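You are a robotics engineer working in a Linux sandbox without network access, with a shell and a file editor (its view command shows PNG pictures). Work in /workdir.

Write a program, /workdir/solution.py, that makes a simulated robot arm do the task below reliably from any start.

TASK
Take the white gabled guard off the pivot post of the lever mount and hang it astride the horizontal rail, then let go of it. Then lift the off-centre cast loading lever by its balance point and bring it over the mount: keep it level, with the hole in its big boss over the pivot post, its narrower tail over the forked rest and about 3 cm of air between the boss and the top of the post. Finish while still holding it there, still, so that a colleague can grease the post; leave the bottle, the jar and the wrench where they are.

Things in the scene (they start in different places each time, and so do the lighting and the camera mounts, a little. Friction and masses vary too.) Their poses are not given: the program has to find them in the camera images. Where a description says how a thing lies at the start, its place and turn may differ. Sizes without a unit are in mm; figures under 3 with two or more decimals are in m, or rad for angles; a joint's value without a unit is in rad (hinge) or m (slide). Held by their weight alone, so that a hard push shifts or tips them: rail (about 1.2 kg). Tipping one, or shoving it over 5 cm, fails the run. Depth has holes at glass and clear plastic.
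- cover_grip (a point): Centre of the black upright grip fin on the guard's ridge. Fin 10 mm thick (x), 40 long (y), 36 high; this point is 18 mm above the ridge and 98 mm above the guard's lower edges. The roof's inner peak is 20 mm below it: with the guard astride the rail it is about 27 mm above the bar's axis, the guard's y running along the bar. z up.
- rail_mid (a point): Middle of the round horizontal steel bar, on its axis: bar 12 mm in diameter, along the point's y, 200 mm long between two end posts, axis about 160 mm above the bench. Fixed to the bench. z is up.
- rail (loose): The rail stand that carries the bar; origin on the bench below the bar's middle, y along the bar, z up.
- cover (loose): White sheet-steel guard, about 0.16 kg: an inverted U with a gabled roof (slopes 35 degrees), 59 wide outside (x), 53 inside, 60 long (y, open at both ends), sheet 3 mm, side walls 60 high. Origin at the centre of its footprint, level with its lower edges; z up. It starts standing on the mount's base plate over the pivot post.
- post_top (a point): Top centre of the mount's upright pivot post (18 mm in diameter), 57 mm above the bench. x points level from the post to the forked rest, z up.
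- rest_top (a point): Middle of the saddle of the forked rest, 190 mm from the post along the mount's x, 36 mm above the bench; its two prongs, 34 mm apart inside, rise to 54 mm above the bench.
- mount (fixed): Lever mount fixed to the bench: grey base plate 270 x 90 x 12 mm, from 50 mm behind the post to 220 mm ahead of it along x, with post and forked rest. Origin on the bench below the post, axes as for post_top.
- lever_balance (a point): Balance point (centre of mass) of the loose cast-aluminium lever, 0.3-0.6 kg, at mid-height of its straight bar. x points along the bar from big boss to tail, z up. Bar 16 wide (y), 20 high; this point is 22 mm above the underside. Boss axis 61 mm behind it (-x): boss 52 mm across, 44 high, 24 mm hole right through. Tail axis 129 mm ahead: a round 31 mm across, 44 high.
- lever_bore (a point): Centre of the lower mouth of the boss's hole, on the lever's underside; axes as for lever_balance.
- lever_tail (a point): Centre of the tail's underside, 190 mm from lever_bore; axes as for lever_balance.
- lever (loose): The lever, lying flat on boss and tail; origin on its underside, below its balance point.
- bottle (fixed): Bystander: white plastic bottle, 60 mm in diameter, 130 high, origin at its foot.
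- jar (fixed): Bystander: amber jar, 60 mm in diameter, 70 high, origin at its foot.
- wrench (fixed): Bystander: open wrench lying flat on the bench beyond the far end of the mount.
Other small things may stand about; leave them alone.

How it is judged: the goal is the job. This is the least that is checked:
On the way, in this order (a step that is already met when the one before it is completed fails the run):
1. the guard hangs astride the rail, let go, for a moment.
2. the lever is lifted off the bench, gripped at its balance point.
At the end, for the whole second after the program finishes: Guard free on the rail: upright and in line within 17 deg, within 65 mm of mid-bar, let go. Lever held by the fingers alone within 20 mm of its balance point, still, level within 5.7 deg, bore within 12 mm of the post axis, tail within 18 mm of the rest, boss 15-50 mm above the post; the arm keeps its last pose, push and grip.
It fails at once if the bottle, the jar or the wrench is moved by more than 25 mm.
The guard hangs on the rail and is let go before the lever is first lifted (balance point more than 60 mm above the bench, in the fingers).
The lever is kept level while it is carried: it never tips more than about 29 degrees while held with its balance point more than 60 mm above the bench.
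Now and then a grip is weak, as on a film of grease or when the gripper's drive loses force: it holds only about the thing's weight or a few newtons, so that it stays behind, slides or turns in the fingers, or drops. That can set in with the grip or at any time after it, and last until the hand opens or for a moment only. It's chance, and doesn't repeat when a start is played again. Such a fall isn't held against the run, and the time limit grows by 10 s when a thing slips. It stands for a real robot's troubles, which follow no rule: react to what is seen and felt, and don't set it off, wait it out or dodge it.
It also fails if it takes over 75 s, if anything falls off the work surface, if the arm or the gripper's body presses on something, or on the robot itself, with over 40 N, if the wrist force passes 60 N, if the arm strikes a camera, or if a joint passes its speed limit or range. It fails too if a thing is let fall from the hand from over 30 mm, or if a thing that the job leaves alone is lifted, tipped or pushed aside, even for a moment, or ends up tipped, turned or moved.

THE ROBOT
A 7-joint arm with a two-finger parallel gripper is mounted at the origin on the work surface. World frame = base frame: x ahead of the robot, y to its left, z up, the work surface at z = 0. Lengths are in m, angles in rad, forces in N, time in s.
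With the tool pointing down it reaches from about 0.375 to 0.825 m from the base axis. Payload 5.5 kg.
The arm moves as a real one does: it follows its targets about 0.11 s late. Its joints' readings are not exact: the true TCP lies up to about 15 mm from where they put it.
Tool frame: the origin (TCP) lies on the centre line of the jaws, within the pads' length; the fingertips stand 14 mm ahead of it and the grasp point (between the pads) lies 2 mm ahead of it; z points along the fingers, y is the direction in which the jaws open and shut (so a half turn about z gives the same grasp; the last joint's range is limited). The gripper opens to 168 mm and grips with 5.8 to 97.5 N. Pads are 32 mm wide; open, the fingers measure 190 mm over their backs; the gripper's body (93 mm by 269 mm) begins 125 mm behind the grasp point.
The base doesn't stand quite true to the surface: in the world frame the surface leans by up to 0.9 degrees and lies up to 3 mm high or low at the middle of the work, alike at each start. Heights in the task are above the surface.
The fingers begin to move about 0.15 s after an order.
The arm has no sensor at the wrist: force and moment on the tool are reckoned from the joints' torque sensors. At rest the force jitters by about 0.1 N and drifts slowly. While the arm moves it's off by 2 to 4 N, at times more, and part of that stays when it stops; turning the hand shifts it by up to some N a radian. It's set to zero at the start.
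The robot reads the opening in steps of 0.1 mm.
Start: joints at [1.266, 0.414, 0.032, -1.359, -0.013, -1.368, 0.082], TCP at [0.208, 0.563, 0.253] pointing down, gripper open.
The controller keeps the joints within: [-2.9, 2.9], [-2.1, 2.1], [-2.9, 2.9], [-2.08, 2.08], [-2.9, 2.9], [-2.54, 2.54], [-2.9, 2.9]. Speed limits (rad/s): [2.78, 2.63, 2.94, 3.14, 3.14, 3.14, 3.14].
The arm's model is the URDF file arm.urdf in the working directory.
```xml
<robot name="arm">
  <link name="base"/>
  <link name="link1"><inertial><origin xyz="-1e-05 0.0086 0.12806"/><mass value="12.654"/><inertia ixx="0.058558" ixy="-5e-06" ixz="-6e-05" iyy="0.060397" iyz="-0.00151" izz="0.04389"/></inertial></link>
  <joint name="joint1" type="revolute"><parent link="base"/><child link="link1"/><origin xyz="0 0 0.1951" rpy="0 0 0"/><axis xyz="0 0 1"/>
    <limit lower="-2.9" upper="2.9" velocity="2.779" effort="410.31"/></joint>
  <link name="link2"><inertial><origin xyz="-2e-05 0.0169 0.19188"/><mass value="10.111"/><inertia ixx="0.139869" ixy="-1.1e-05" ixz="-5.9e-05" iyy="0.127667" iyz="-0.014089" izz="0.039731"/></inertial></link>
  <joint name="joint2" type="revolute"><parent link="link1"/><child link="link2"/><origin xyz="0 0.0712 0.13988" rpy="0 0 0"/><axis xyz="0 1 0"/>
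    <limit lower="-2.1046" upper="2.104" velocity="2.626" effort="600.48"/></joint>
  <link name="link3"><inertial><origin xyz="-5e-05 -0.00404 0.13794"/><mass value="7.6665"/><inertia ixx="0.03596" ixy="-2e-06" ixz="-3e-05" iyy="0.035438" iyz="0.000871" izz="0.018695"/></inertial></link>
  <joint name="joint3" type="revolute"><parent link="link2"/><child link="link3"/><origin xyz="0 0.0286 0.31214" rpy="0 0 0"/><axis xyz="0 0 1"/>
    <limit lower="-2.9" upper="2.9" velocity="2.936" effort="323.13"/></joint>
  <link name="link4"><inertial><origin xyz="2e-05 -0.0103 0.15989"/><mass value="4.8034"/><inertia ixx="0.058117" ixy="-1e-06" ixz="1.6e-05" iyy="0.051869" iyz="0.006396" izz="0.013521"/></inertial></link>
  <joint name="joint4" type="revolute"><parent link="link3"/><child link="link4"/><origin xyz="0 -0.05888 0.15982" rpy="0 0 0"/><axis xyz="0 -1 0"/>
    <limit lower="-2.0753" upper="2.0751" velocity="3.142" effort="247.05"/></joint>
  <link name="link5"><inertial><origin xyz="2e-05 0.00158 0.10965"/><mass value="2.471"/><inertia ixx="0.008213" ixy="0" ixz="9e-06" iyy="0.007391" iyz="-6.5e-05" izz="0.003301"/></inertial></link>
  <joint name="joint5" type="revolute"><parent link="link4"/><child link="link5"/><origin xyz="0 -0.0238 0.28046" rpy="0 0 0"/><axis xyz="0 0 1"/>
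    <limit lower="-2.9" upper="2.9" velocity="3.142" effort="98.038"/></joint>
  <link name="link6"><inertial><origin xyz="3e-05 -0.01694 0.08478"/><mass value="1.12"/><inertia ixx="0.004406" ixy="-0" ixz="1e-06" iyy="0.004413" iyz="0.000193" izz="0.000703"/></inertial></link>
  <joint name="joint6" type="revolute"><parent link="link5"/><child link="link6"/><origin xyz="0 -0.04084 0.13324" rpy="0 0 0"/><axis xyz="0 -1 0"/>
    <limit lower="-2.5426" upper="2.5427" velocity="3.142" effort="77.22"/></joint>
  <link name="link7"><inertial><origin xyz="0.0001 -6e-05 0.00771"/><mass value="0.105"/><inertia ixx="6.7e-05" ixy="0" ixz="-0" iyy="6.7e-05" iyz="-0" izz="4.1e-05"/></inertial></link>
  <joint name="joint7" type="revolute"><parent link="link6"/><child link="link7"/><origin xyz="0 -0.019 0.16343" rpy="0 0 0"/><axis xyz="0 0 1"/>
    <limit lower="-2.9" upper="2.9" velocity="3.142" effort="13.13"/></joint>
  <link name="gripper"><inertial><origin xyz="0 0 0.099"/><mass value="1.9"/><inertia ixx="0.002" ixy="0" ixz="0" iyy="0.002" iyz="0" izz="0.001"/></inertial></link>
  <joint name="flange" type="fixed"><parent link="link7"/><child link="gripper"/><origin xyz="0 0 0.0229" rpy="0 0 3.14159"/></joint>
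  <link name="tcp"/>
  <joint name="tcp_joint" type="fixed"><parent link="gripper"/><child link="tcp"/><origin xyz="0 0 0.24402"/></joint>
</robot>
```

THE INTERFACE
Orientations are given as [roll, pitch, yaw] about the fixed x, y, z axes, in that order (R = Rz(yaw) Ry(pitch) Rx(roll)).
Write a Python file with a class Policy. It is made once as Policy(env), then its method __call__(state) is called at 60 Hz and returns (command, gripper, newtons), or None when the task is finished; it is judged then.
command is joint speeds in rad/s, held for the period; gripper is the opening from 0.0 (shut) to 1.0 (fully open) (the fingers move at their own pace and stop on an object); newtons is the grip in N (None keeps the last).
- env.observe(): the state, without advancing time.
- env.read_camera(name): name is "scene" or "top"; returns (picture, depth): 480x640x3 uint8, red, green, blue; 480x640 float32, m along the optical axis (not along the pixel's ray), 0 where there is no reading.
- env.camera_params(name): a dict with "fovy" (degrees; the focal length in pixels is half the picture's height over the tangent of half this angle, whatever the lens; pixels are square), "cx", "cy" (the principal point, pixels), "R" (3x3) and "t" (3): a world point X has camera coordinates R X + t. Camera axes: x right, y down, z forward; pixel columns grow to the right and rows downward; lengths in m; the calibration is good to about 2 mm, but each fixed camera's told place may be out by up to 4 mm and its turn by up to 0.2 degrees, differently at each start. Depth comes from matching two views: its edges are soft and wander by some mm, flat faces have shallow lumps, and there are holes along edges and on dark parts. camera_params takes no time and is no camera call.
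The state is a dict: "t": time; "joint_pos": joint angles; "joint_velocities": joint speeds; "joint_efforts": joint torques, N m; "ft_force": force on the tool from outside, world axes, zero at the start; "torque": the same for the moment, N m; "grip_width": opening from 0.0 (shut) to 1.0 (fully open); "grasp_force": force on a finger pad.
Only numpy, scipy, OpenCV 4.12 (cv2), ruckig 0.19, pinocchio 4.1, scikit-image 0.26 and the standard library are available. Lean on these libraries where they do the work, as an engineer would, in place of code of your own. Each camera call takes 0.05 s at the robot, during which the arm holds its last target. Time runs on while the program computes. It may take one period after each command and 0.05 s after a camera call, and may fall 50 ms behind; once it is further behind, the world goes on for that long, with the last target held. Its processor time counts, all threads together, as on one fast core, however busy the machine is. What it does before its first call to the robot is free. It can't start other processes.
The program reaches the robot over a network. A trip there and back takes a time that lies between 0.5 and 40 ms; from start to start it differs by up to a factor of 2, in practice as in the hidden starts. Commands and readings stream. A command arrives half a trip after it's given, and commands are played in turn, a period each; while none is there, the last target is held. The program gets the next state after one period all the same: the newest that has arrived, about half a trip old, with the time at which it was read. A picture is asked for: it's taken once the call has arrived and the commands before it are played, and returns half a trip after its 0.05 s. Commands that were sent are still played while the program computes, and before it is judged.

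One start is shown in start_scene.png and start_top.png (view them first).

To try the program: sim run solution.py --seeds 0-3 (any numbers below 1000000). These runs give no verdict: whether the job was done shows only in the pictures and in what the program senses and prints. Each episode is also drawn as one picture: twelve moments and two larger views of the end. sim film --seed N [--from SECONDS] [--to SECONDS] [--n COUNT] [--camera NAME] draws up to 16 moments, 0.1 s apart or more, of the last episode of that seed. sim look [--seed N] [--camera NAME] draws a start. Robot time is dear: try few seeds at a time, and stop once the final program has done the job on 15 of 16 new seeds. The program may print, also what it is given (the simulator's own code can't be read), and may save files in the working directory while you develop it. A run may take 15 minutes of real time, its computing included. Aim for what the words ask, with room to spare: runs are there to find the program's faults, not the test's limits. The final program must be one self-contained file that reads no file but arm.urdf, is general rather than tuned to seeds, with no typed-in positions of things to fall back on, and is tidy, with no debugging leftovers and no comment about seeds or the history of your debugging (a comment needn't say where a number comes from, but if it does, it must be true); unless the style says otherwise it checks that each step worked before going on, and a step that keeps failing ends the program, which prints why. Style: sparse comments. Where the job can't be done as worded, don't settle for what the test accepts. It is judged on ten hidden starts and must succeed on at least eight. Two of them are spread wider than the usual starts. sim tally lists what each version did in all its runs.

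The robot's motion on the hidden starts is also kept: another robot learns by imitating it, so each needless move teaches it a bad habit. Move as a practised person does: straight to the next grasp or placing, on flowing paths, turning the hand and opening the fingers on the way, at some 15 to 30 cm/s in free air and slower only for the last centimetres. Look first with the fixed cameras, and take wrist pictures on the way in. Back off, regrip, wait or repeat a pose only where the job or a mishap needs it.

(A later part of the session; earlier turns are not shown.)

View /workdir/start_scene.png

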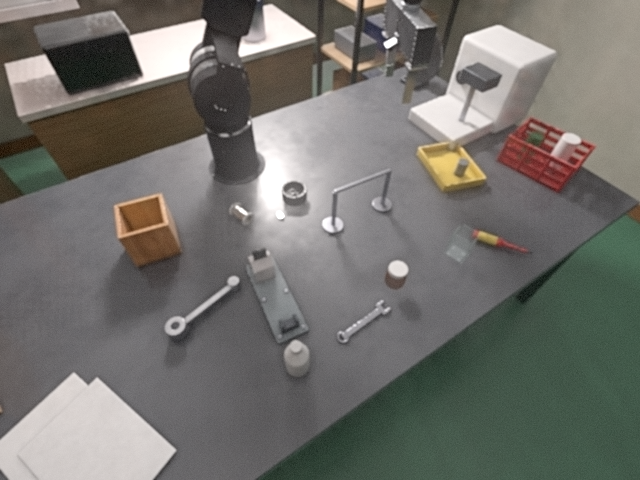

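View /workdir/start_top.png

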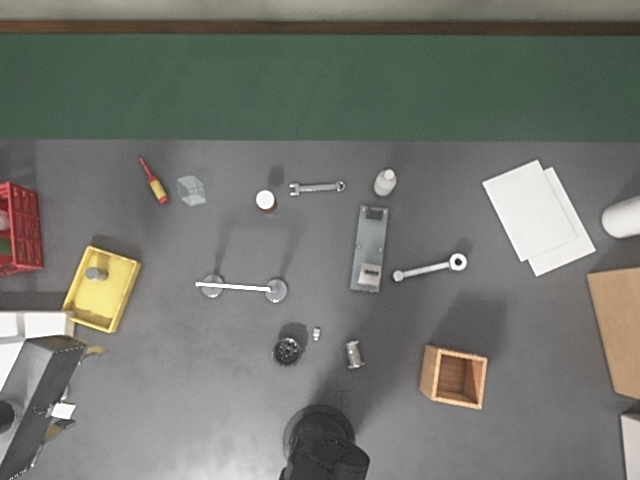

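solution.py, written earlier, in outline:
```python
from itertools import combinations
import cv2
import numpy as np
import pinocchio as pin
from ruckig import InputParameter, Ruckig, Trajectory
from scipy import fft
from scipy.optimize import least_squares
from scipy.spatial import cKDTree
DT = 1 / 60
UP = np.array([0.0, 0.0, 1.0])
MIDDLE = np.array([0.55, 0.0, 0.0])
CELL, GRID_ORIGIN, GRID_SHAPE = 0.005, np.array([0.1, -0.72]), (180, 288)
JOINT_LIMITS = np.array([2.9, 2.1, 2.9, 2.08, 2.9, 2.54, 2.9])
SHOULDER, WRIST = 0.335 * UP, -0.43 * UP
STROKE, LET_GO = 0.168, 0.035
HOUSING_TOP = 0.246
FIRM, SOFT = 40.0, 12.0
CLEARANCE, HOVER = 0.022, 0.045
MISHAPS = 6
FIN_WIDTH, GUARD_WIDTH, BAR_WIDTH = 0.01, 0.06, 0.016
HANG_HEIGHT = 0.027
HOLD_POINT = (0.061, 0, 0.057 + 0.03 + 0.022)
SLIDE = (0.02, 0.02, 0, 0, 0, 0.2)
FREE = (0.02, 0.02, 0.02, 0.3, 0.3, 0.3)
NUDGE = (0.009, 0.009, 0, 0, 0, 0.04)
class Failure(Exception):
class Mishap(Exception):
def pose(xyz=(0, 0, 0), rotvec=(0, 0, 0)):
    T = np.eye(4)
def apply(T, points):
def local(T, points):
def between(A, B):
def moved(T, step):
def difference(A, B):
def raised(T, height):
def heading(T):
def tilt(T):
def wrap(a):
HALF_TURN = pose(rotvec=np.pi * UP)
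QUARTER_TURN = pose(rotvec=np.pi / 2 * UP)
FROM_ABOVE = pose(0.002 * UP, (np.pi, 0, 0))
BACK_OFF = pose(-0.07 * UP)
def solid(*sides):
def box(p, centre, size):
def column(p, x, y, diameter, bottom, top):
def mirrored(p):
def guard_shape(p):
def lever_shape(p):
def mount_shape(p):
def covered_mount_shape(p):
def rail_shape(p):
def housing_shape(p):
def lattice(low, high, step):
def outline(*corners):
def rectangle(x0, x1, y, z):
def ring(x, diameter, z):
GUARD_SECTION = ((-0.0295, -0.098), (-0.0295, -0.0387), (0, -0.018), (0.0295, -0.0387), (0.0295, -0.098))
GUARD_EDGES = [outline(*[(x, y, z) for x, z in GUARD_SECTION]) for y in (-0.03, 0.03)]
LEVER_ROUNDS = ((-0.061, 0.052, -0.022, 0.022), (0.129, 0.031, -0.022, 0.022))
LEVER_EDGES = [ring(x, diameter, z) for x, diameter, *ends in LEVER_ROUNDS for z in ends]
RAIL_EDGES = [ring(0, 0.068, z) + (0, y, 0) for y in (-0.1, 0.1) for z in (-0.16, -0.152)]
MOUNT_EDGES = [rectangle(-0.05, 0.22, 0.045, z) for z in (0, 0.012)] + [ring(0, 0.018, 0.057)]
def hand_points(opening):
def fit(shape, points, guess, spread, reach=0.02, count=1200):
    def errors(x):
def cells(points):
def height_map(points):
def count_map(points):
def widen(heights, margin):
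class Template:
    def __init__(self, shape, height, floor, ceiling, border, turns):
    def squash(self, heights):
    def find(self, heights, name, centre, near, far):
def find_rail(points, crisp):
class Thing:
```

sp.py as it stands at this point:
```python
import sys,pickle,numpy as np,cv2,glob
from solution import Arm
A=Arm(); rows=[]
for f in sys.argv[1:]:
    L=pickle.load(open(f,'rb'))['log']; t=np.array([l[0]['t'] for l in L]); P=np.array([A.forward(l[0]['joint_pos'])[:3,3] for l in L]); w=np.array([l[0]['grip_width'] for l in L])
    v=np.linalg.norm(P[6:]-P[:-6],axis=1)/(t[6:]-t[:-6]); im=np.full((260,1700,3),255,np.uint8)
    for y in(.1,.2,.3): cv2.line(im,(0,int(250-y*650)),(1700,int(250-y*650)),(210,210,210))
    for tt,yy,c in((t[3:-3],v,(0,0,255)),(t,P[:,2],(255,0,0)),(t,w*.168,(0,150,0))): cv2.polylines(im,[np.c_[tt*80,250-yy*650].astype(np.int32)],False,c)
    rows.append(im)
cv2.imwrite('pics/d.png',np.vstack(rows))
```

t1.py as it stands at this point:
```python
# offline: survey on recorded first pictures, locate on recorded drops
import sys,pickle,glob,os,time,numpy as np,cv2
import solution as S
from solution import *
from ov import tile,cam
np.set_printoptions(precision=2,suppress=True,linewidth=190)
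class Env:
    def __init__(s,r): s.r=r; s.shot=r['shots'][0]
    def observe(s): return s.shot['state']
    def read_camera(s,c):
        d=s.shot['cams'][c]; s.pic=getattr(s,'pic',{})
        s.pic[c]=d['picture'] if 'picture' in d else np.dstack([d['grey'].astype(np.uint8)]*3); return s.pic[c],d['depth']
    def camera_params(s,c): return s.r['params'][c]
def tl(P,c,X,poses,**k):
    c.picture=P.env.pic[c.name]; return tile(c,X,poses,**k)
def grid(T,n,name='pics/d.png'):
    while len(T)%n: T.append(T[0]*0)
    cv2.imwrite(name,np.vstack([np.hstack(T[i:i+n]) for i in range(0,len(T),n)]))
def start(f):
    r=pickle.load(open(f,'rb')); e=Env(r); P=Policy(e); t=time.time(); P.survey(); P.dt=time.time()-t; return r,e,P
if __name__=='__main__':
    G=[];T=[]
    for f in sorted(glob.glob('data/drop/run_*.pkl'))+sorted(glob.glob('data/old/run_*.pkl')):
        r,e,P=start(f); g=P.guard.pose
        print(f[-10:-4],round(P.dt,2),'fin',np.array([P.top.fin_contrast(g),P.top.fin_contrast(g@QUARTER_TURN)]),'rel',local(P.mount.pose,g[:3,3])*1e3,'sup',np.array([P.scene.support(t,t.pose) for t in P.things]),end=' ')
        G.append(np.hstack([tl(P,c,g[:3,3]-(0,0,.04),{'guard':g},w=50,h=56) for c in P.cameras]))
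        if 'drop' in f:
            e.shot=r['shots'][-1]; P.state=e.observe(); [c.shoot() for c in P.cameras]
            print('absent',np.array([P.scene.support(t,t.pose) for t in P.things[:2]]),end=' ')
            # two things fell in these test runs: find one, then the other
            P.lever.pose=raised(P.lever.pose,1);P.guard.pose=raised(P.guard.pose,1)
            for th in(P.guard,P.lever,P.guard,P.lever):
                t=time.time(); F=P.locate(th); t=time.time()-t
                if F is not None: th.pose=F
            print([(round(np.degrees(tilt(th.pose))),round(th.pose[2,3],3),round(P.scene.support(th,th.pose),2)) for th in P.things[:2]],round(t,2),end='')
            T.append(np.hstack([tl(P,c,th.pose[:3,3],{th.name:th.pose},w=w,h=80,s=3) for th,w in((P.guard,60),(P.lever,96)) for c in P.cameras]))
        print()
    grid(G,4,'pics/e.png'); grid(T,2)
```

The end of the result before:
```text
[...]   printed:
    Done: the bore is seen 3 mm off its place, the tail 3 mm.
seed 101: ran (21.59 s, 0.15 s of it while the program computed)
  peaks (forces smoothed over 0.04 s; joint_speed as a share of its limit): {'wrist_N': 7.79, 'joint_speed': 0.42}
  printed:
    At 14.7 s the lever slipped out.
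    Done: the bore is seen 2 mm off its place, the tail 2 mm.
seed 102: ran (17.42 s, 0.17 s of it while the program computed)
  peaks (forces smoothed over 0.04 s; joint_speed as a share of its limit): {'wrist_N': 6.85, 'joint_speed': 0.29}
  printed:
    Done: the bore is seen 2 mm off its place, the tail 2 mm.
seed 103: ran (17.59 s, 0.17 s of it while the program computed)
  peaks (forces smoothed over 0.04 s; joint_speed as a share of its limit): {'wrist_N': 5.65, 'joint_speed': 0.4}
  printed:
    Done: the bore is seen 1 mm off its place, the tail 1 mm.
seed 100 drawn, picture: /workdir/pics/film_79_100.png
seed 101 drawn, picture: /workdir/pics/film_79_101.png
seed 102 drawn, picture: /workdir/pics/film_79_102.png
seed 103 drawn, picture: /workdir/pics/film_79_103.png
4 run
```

```bash
cd /workdir && cat t10.py; python t10.py 200 | grep -v Done; sed 's/from solution/from v3/; s/import solution/import v3/' t10.py > t10b.py; python t10b.py 200 | grep -v Done
```

View /workdir/pics/film_79_101.png

View /workdir/pics/film_79_100.png

```text
from t1 import *
exec(open('t3.py').read().split('rng=')[0])
rng=np.random.default_rng(int(sys.argv[1]))
r,e,P=start('data/old/run_1338c4.pkl'); stub(P); q0=P.q.copy(); P.clutter[70:,:]=0; P.scene.align=lambda th,T,s:T
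bad=0;N=0;V=[];TT=[]
trk=P.arm.track
def spy(q,poses,sw):
    r=trk(q,poses,sw)
    if r is None:
        for T,s in zip(poses,sw):
            q2,ok=P.arm.inverse(T,q,s)
            if not ok or (abs(q2)>JOINT_LIMITS-.005).any() or abs(q2-q).max()>2.3*DT: print('   track',ok,q2,(q2-q)*60,T[:3,3]); break
            q=q2
    return r
P.arm.track=spy
while N<120:
    P.q=q0.copy(); P.held=None; P.state=dict(P.state,joint_pos=q0); sg=rng.choice([-1,1]); P.force=FIRM; P.opening=STROKE
    P.mount.pose=pose((rng.uniform(.385,.56),rng.uniform(-.18,.18),0),rng.uniform(-.5,.5)*UP)
    P.guard.pose=P.mount.pose@pose(.11*UP,rng.uniform(-.8,.8)*UP)
    P.rail.pose=pose((rng.uniform(.33,.66),sg*rng.uniform(.16,.45),.16),rng.uniform(-.7,.7)*UP)
    P.lever.pose=pose((rng.uniform(.32,.68),-sg*rng.uniform(.15,.48),.022),rng.uniform(-3.2,3.2)*UP)
    if any(not .385<np.hypot(*t.pose[:2,3])<.8 for t in P.things): continue
    if any((P.obstacles(.03,t)[cells(apply(t.pose,t.hull))]>0).any() for t in(P.lever,P.rail)): continue
    N+=1
    try:
        P.w=.01; P.target=P.guard; a=play(P,P.hang_guard()); P.w=.016; P.target=P.lever; b=play(P,P.present_lever()); TT.append(a[0]+b[0])
    except (Failure,Mishap) as x:
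        bad+=1; print(x,[(t.pose[:2,3].round(2).tolist(),round(np.degrees(heading(t.pose)))) for t in P.things[1:]])
print('bad',bad,'of',N,'time',np.mean(TT),max(TT))
the lever's balance point cannot be reached [([0.4, -0.35], 113), ([0.45, 0.09], 1), ([0.62, 0.41], -24)]
bad 1 of 120 time 14.454621848739498 17.7
the lever's balance point cannot be reached [([0.4, -0.35], 113), ([0.45, 0.09], 1), ([0.62, 0.41], -24)]
bad 1 of 120 time 14.454621848739498 17.7
```

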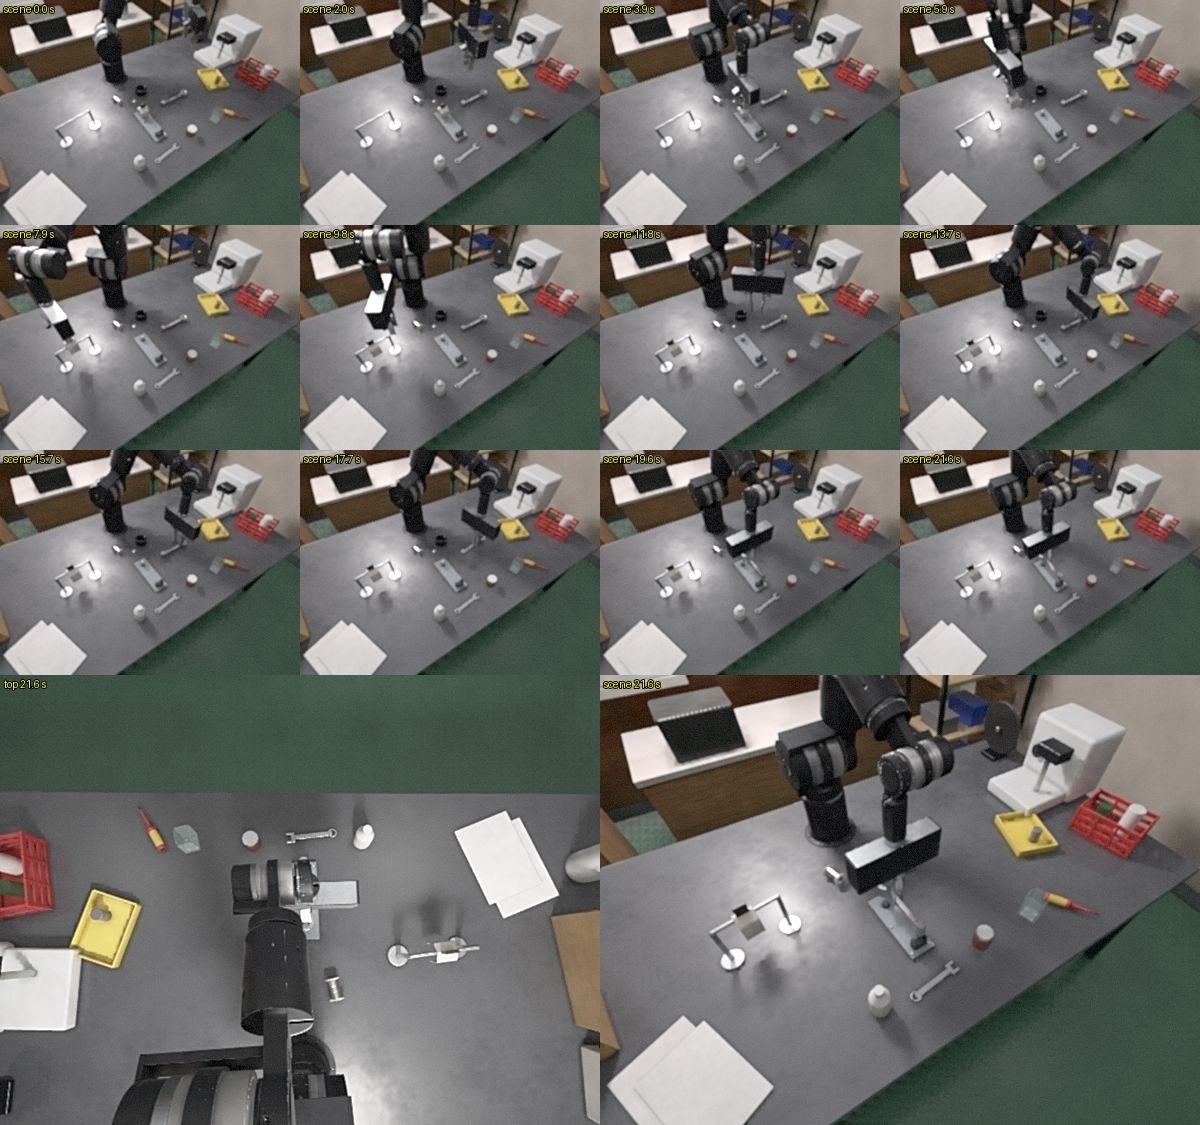

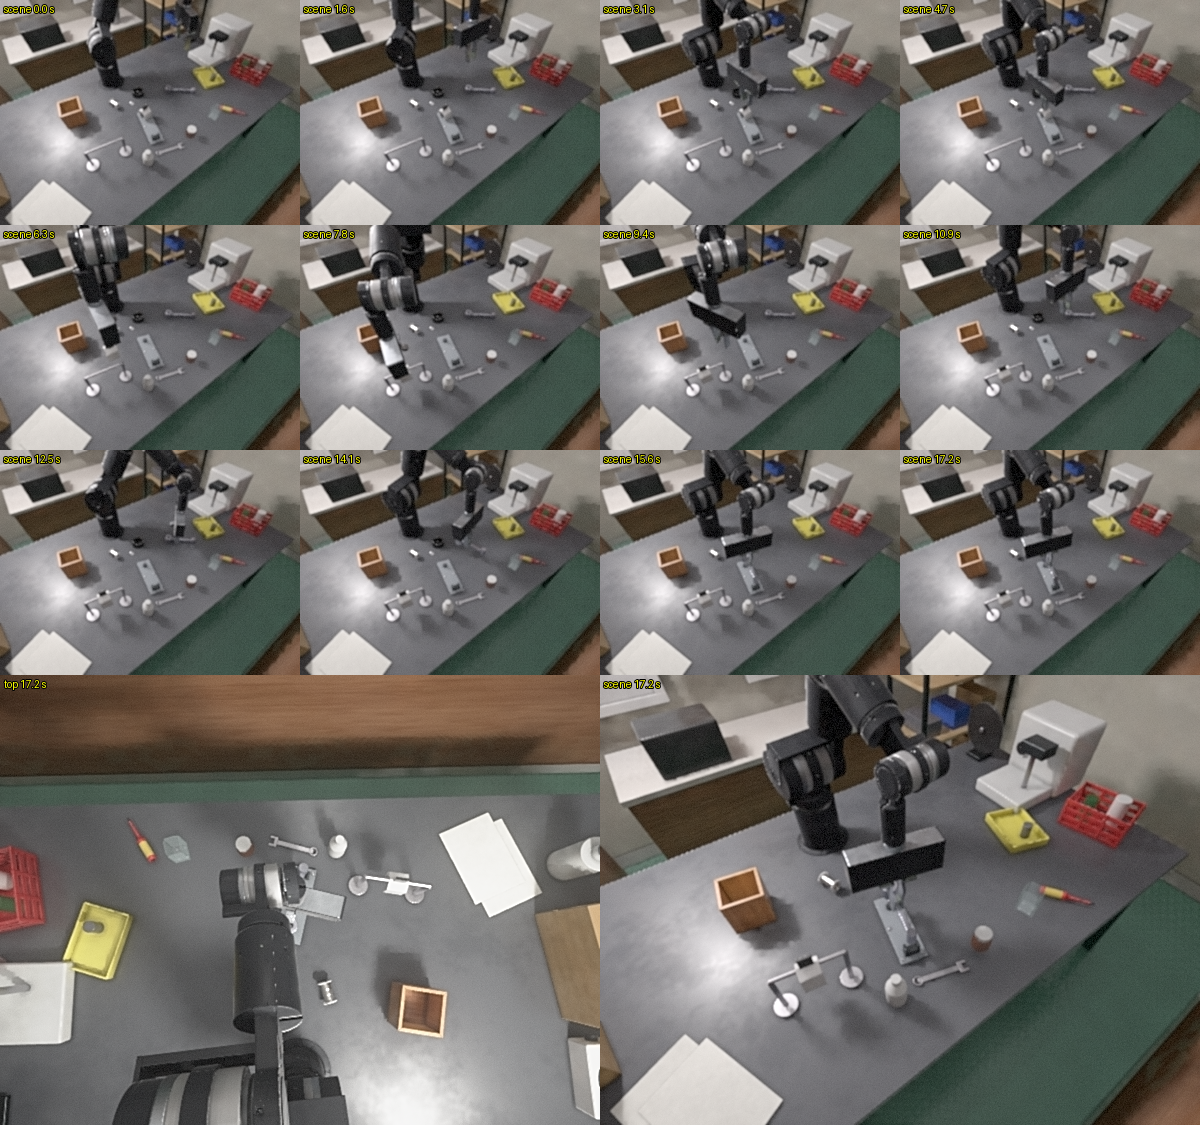

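```bash
cd /workdir && sim run solution.py --seeds 104-107
```

```bash
cd /workdir && sim run solution.py --seeds 108-111
```

```text
seed 104: ran (17.35 s, 0.16 s of it while the program computed)
  peaks (forces smoothed over 0.04 s; joint_speed as a share of its limit): {'wrist_N': 7.83, 'joint_speed': 0.4}
  printed:
    Done: the bore is seen 1 mm off its place, the tail 2 mm.
seed 105: ran (17.47 s, 0.15 s of it while the program computed)
  peaks (forces smoothed over 0.04 s; joint_speed as a share of its limit): {'wrist_N': 7.23, 'joint_speed': 0.33}
  printed:
    Done: the bore is seen 1 mm off its place, the tail 1 mm.
seed 106: ran (17.1 s, 0.17 s of it while the program computed)
  peaks (forces smoothed over 0.04 s; joint_speed as a share of its limit): {'wrist_N': 8.44, 'joint_speed': 0.4}
  printed:
    Done: the bore is seen 1 mm off its place, the tail 1 mm.
seed 107: ran (17.05 s, 0.16 s of it while the program computed)
  peaks (forces smoothed over 0.04 s; joint_speed as a share of its limit): {'wrist_N': 7.12, 'joint_speed': 0.4}
  printed:
    Done: the bore is seen 2 mm off its place, the tail 2 mm.
seed 104 drawn, picture: /workdir/pics/film_83_104.png
seed 105 drawn, picture: /workdir/pics/film_83_105.png
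seed 106 drawn, picture: /workdir/pics/film_83_106.png
seed 107 drawn, picture: /workdir/pics/film_83_107.png
4 run
```

```text
seed 108: ran (18.87 s, 0.16 s of it while the program computed)
  peaks (forces smoothed over 0.04 s; joint_speed as a share of its limit): {'wrist_N': 22.62, 'joint_speed': 0.42}
  printed:
    At 4.9 s the grip on the guard is weak.
    Done: the bore is seen 1 mm off its place, the tail 1 mm.
seed 109: ran (18.81 s, 0.18 s of it while the program computed)
  peaks (forces smoothed over 0.04 s; joint_speed as a share of its limit): {'wrist_N': 7.65, 'joint_speed': 0.41}
  printed:
    Done: the bore is seen 1 mm off its place, the tail 2 mm.
seed 110: ran (18.82 s, 0.15 s of it while the program computed)
  peaks (forces smoothed over 0.04 s; joint_speed as a share of its limit): {'wrist_N': 21.73, 'joint_speed': 0.37}
  printed:
    At 13.2 s the grip on the lever is weak.
    Done: the bore is seen 2 mm off its place, the tail 2 mm.
seed 111: ran (18.65 s, 0.16 s of it while the program computed)
  peaks (forces smoothed over 0.04 s; joint_speed as a share of its limit): {'wrist_N': 21.53, 'joint_speed': 0.45}
  printed:
    At 4.6 s the grip on the guard is weak.
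    Done: the bore is seen 2 mm off its place, the tail 3 mm.
seed 108 drawn, picture: /workdir/pics/film_87_108.png
seed 109 drawn, picture: /workdir/pics/film_87_109.png
seed 110 drawn, picture: /workdir/pics/film_87_110.png
seed 111 drawn, picture: /workdir/pics/film_87_111.png
4 run
```

```bash
cd /workdir && sim run solution.py --seeds 112-115; python - <<'E'
import cv2,glob,numpy as np
for k,rng in enumerate((range(102,109),range(109,116))):
    ims=[]
    for s in rng:
        im=cv2.imread(sorted(glob.glob(f'pics/film_*_{s}.png'))[-1])[675:,600:]
        im=cv2.resize(im[110:400,60:440],None,fx=1.25,fy=1.25,interpolation=cv2.INTER_CUBIC)
        cv2.putText(im,str(s),(5,25),0,.8,(0,255,255),2); ims.append(im)
    ims.append(ims[0]*0)
    cv2.imwrite(f'pics/ends{k}.png',np.vstack([np.hstack(ims[:4]),np.hstack(ims[4:])]))
E
sim tally | tail -3
```

```text
seed 112: ran (17.21 s, 0.17 s of it while the program computed)
  peaks (forces smoothed over 0.04 s; joint_speed as a share of its limit): {'wrist_N': 9.58, 'joint_speed': 0.41}
  printed:
    Done: the bore is seen 2 mm off its place, the tail 2 mm.
seed 113: ran (16.68 s, 0.16 s of it while the program computed)
  peaks (forces smoothed over 0.04 s; joint_speed as a share of its limit): {'wrist_N': 8.17, 'joint_speed': 0.42}
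  printed:
    Done: the bore is seen 2 mm off its place, the tail 1 mm.
seed 114: ran (16.52 s, 0.16 s of it while the program computed)
  peaks (forces smoothed over 0.04 s; joint_speed as a share of its limit): {'wrist_N': 12.46, 'joint_speed': 0.4}
  printed:
    Done: the bore is seen 1 mm off its place, the tail 1 mm.
seed 115: ran (16.91 s, 0.17 s of it while the program computed)
  peaks (forces smoothed over 0.04 s; joint_speed as a share of its limit): {'wrist_N': 8.01, 'joint_speed': 0.41}
  printed:
    Done: the bore is seen 1 mm off its place, the tail 1 mm.
seed 112 drawn, picture: /workdir/pics/film_91_112.png
seed 113 drawn, picture: /workdir/pics/film_91_113.png
seed 114 drawn, picture: /workdir/pics/film_91_114.png
seed 115 drawn, picture: /workdir/pics/film_91_115.png
4 run
version 18, dev.py: 1 runs, on seeds 70; peak wrist force 9 N, highest fall 0 mm, largest shift of a thing to be left alone 0 mm
version 19, dev.py: 1 runs, on seeds 71; peak wrist force 7 N, highest fall 2 mm, largest shift of a thing to be left alone 0 mm
version 20, solution.py as it stands: 16 runs, on seeds 100-115; peak wrist force 23 N, highest fall 2 mm, largest shift of a thing to be left alone 0 mm
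```

View /workdir/pics/ends0.png

View /workdir/pics/ends1.png

```bash
cd /workdir && grep -n "print\|open(\|seed\|#" solution.py; python -m pyflakes solution.py 2>&1 | head; sim film --seed 108 --from 4.0 --to 8.0 --n 12
```

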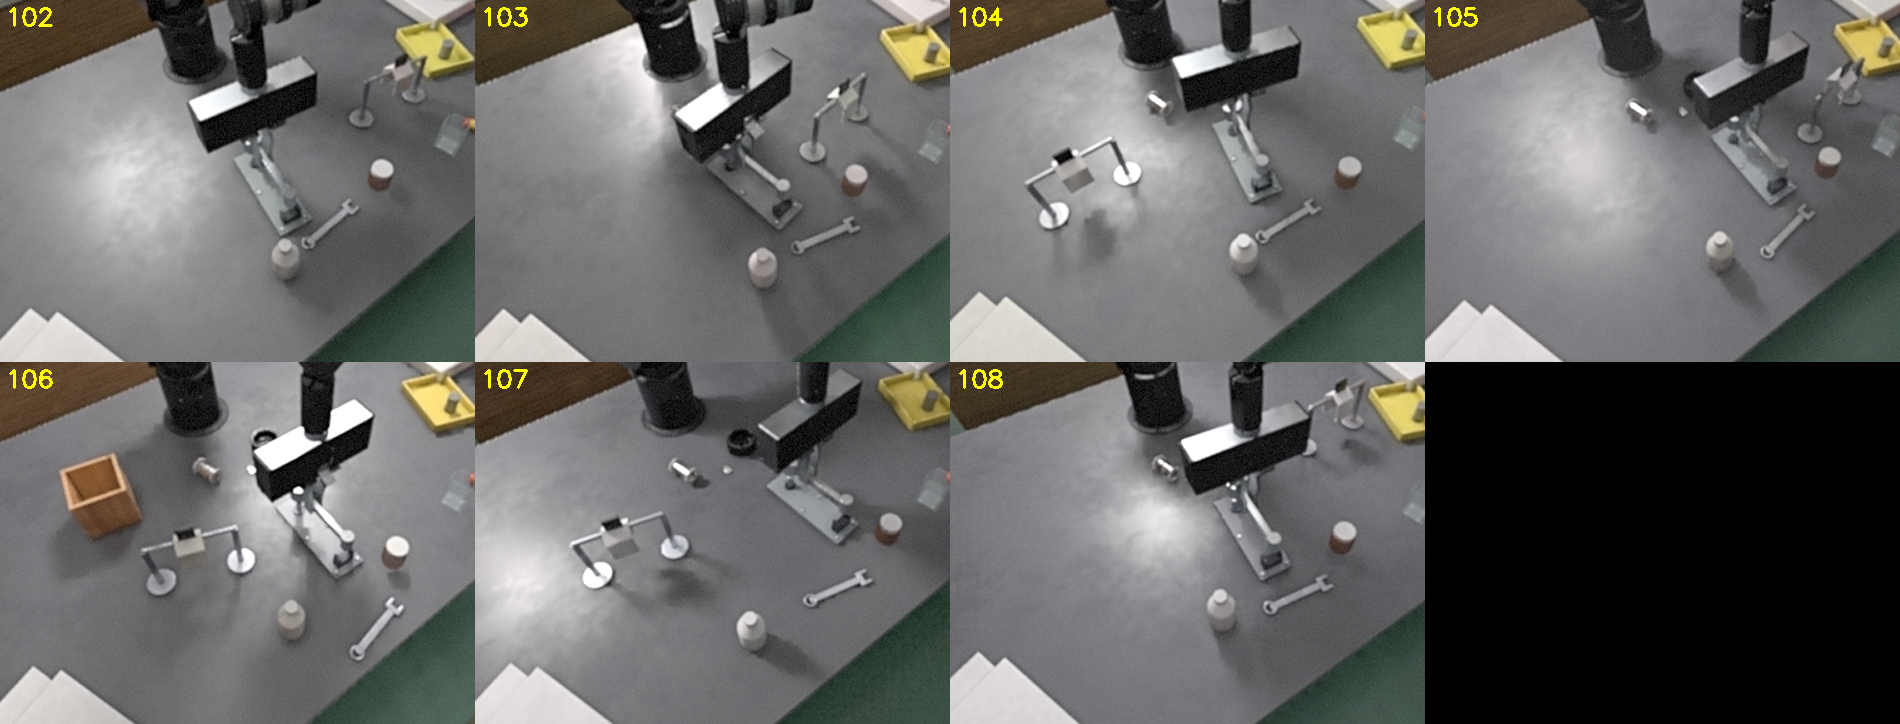

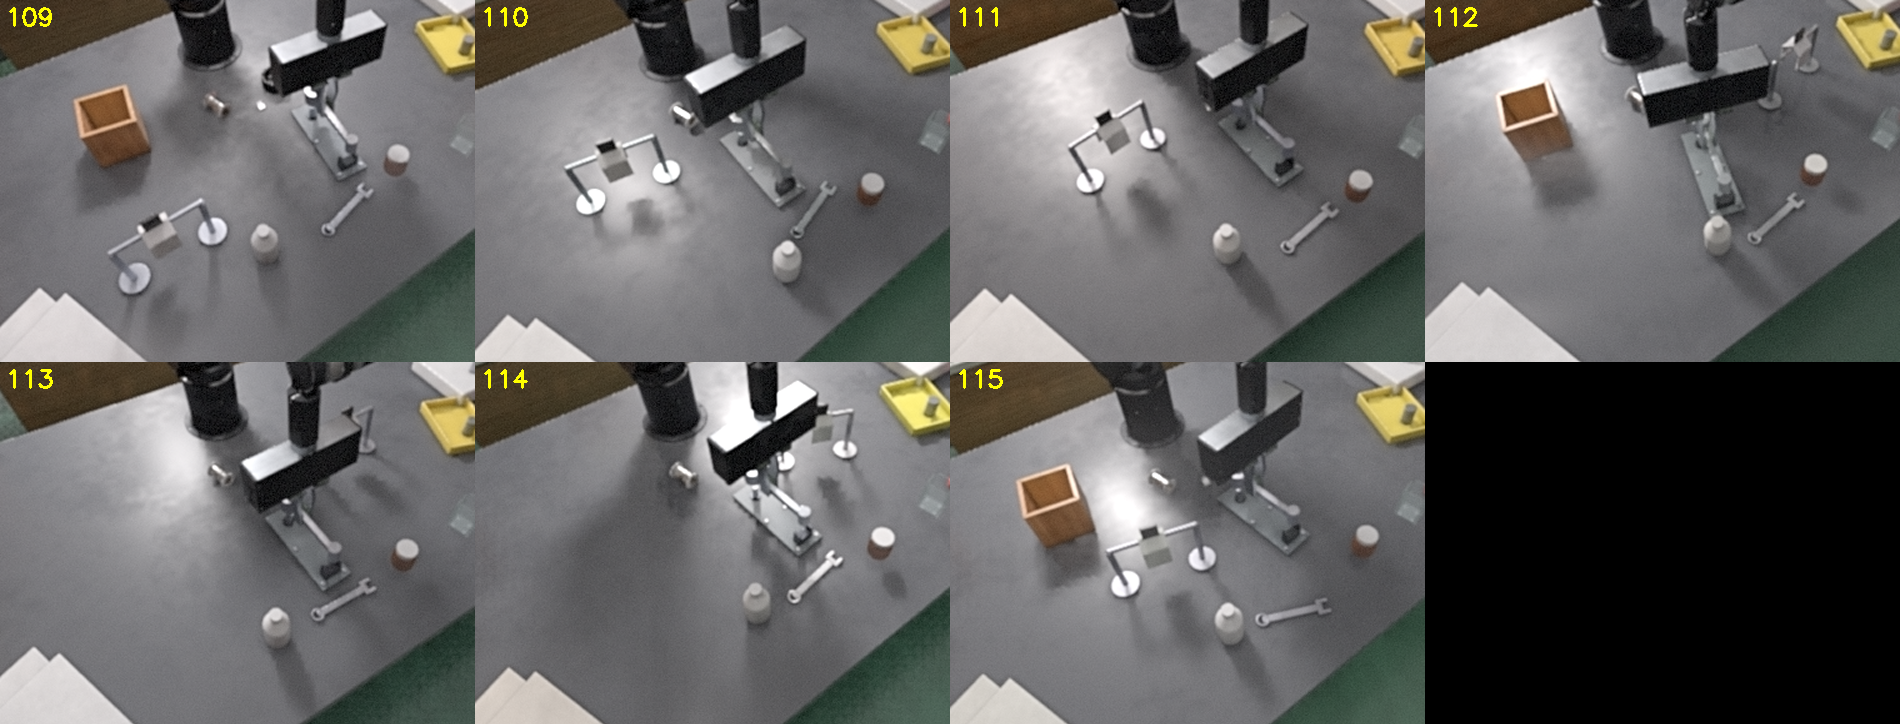

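```text
33:# How far a pose may move in a fit, along and about the thing's own axes.
97:# Shapes are signed distances from points given in the thing's own frame.
351:        # The bench's apparent height is treated as an error in the depth's scale.
481:        seed = np.array([azimuth, 0.5, 0, -1.5, 0, -1.1, wrap(azimuth - heading(T))])
483:            q, reached = self.inverse(T, seed, swivel, 14)
592:            print(f"Stopped: {why}.")
596:    # Seeing
613:        # The guard is nearly square, so its black fin decides between two headings.
716:        # The lever's two faces look alike, so the upper one is taken as its top.
733:    # Moving
803:        # The wrench, too flat to show in the depth, lies beyond the far end of the mount.
809:    # Grasping
831:        # The jaws centre the thing and turn it square to themselves.
855:    # The job
875:                print(f"At {self.state['t']:.1f} s {what}.")
942:                print(f"Done: the bore is seen {1000 * bore:.0f} mm off its place, the tail {1000 * tail:.0f} mm.")
953:        # Slips no larger than the depth's own errors are discounted.
963:    # Mending mishaps
picture: /workdir/pics/part_4_108.png
```

View /workdir/pics/film_91_113.png

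View /workdir/pics/part_4_108.png

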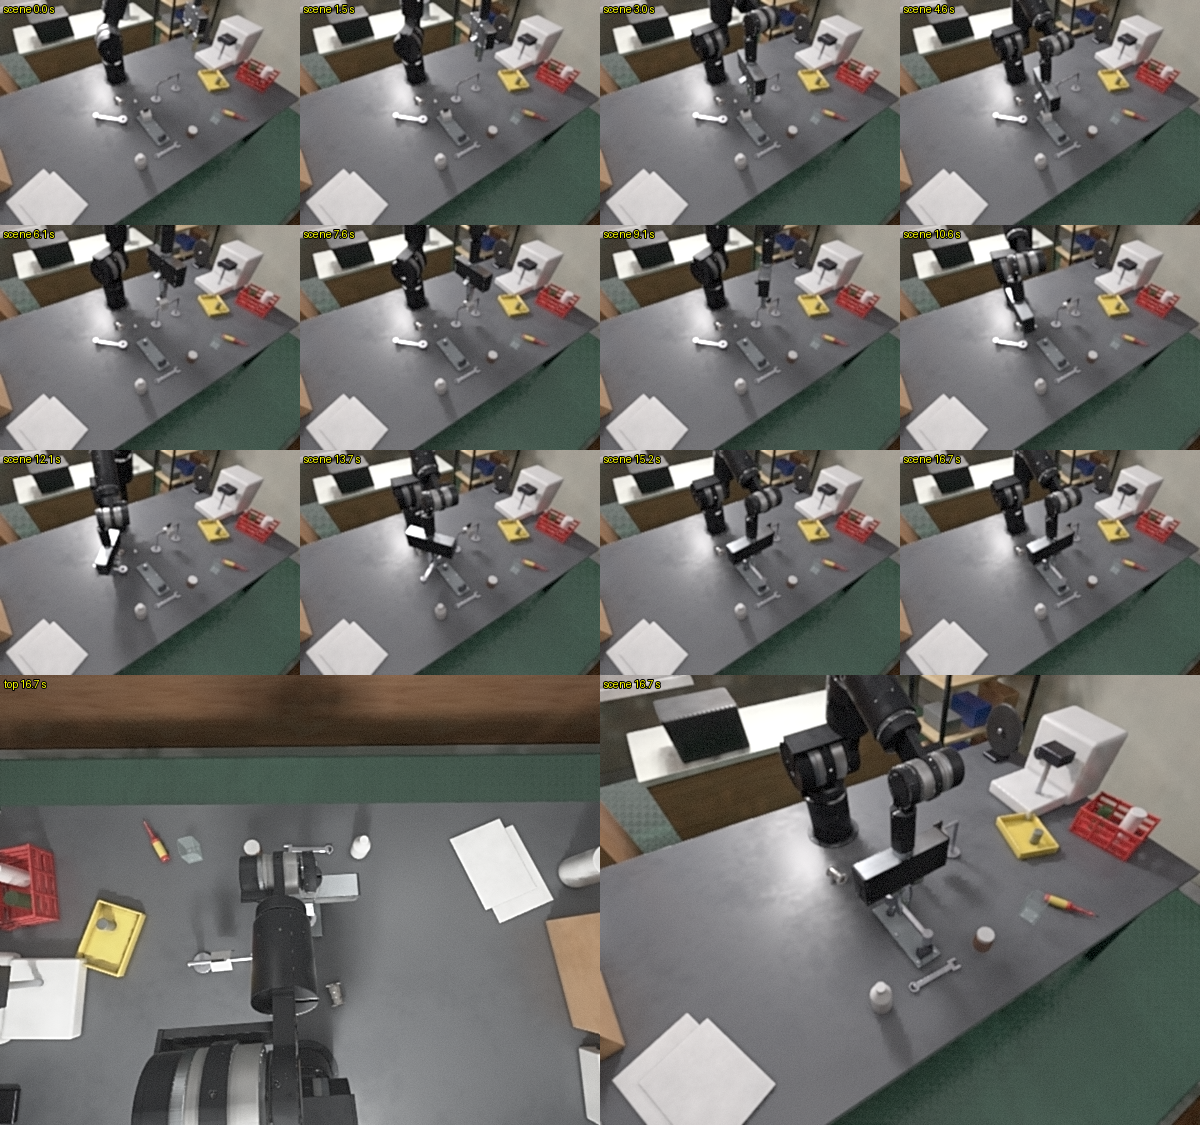

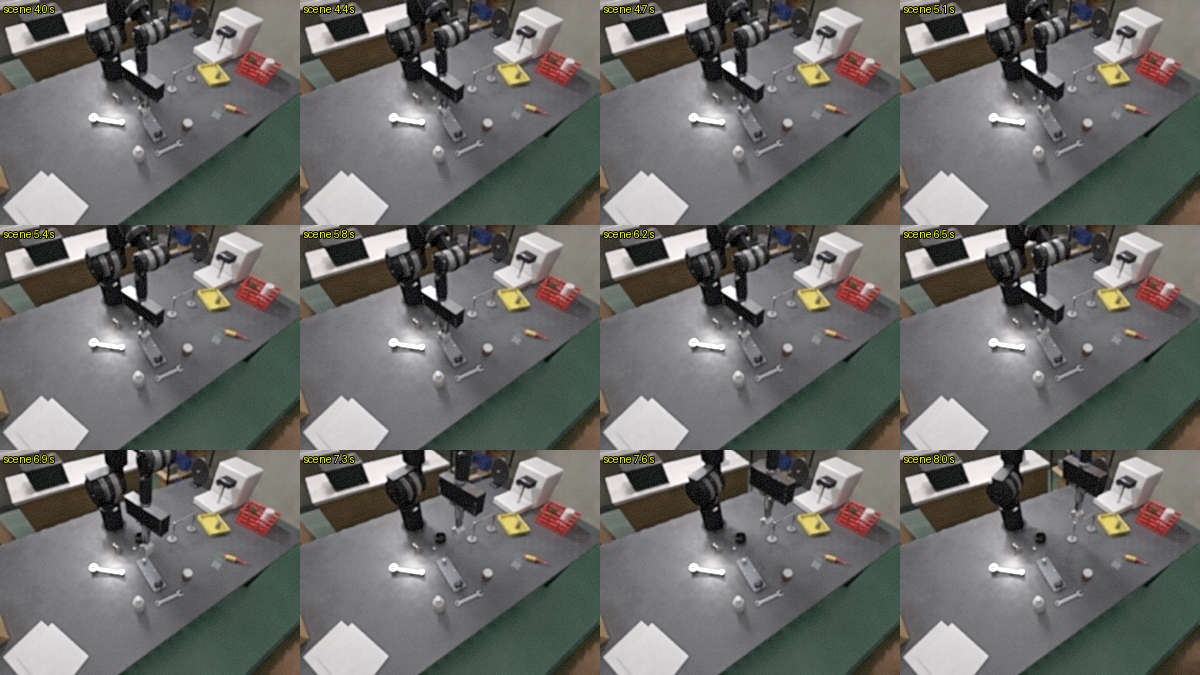

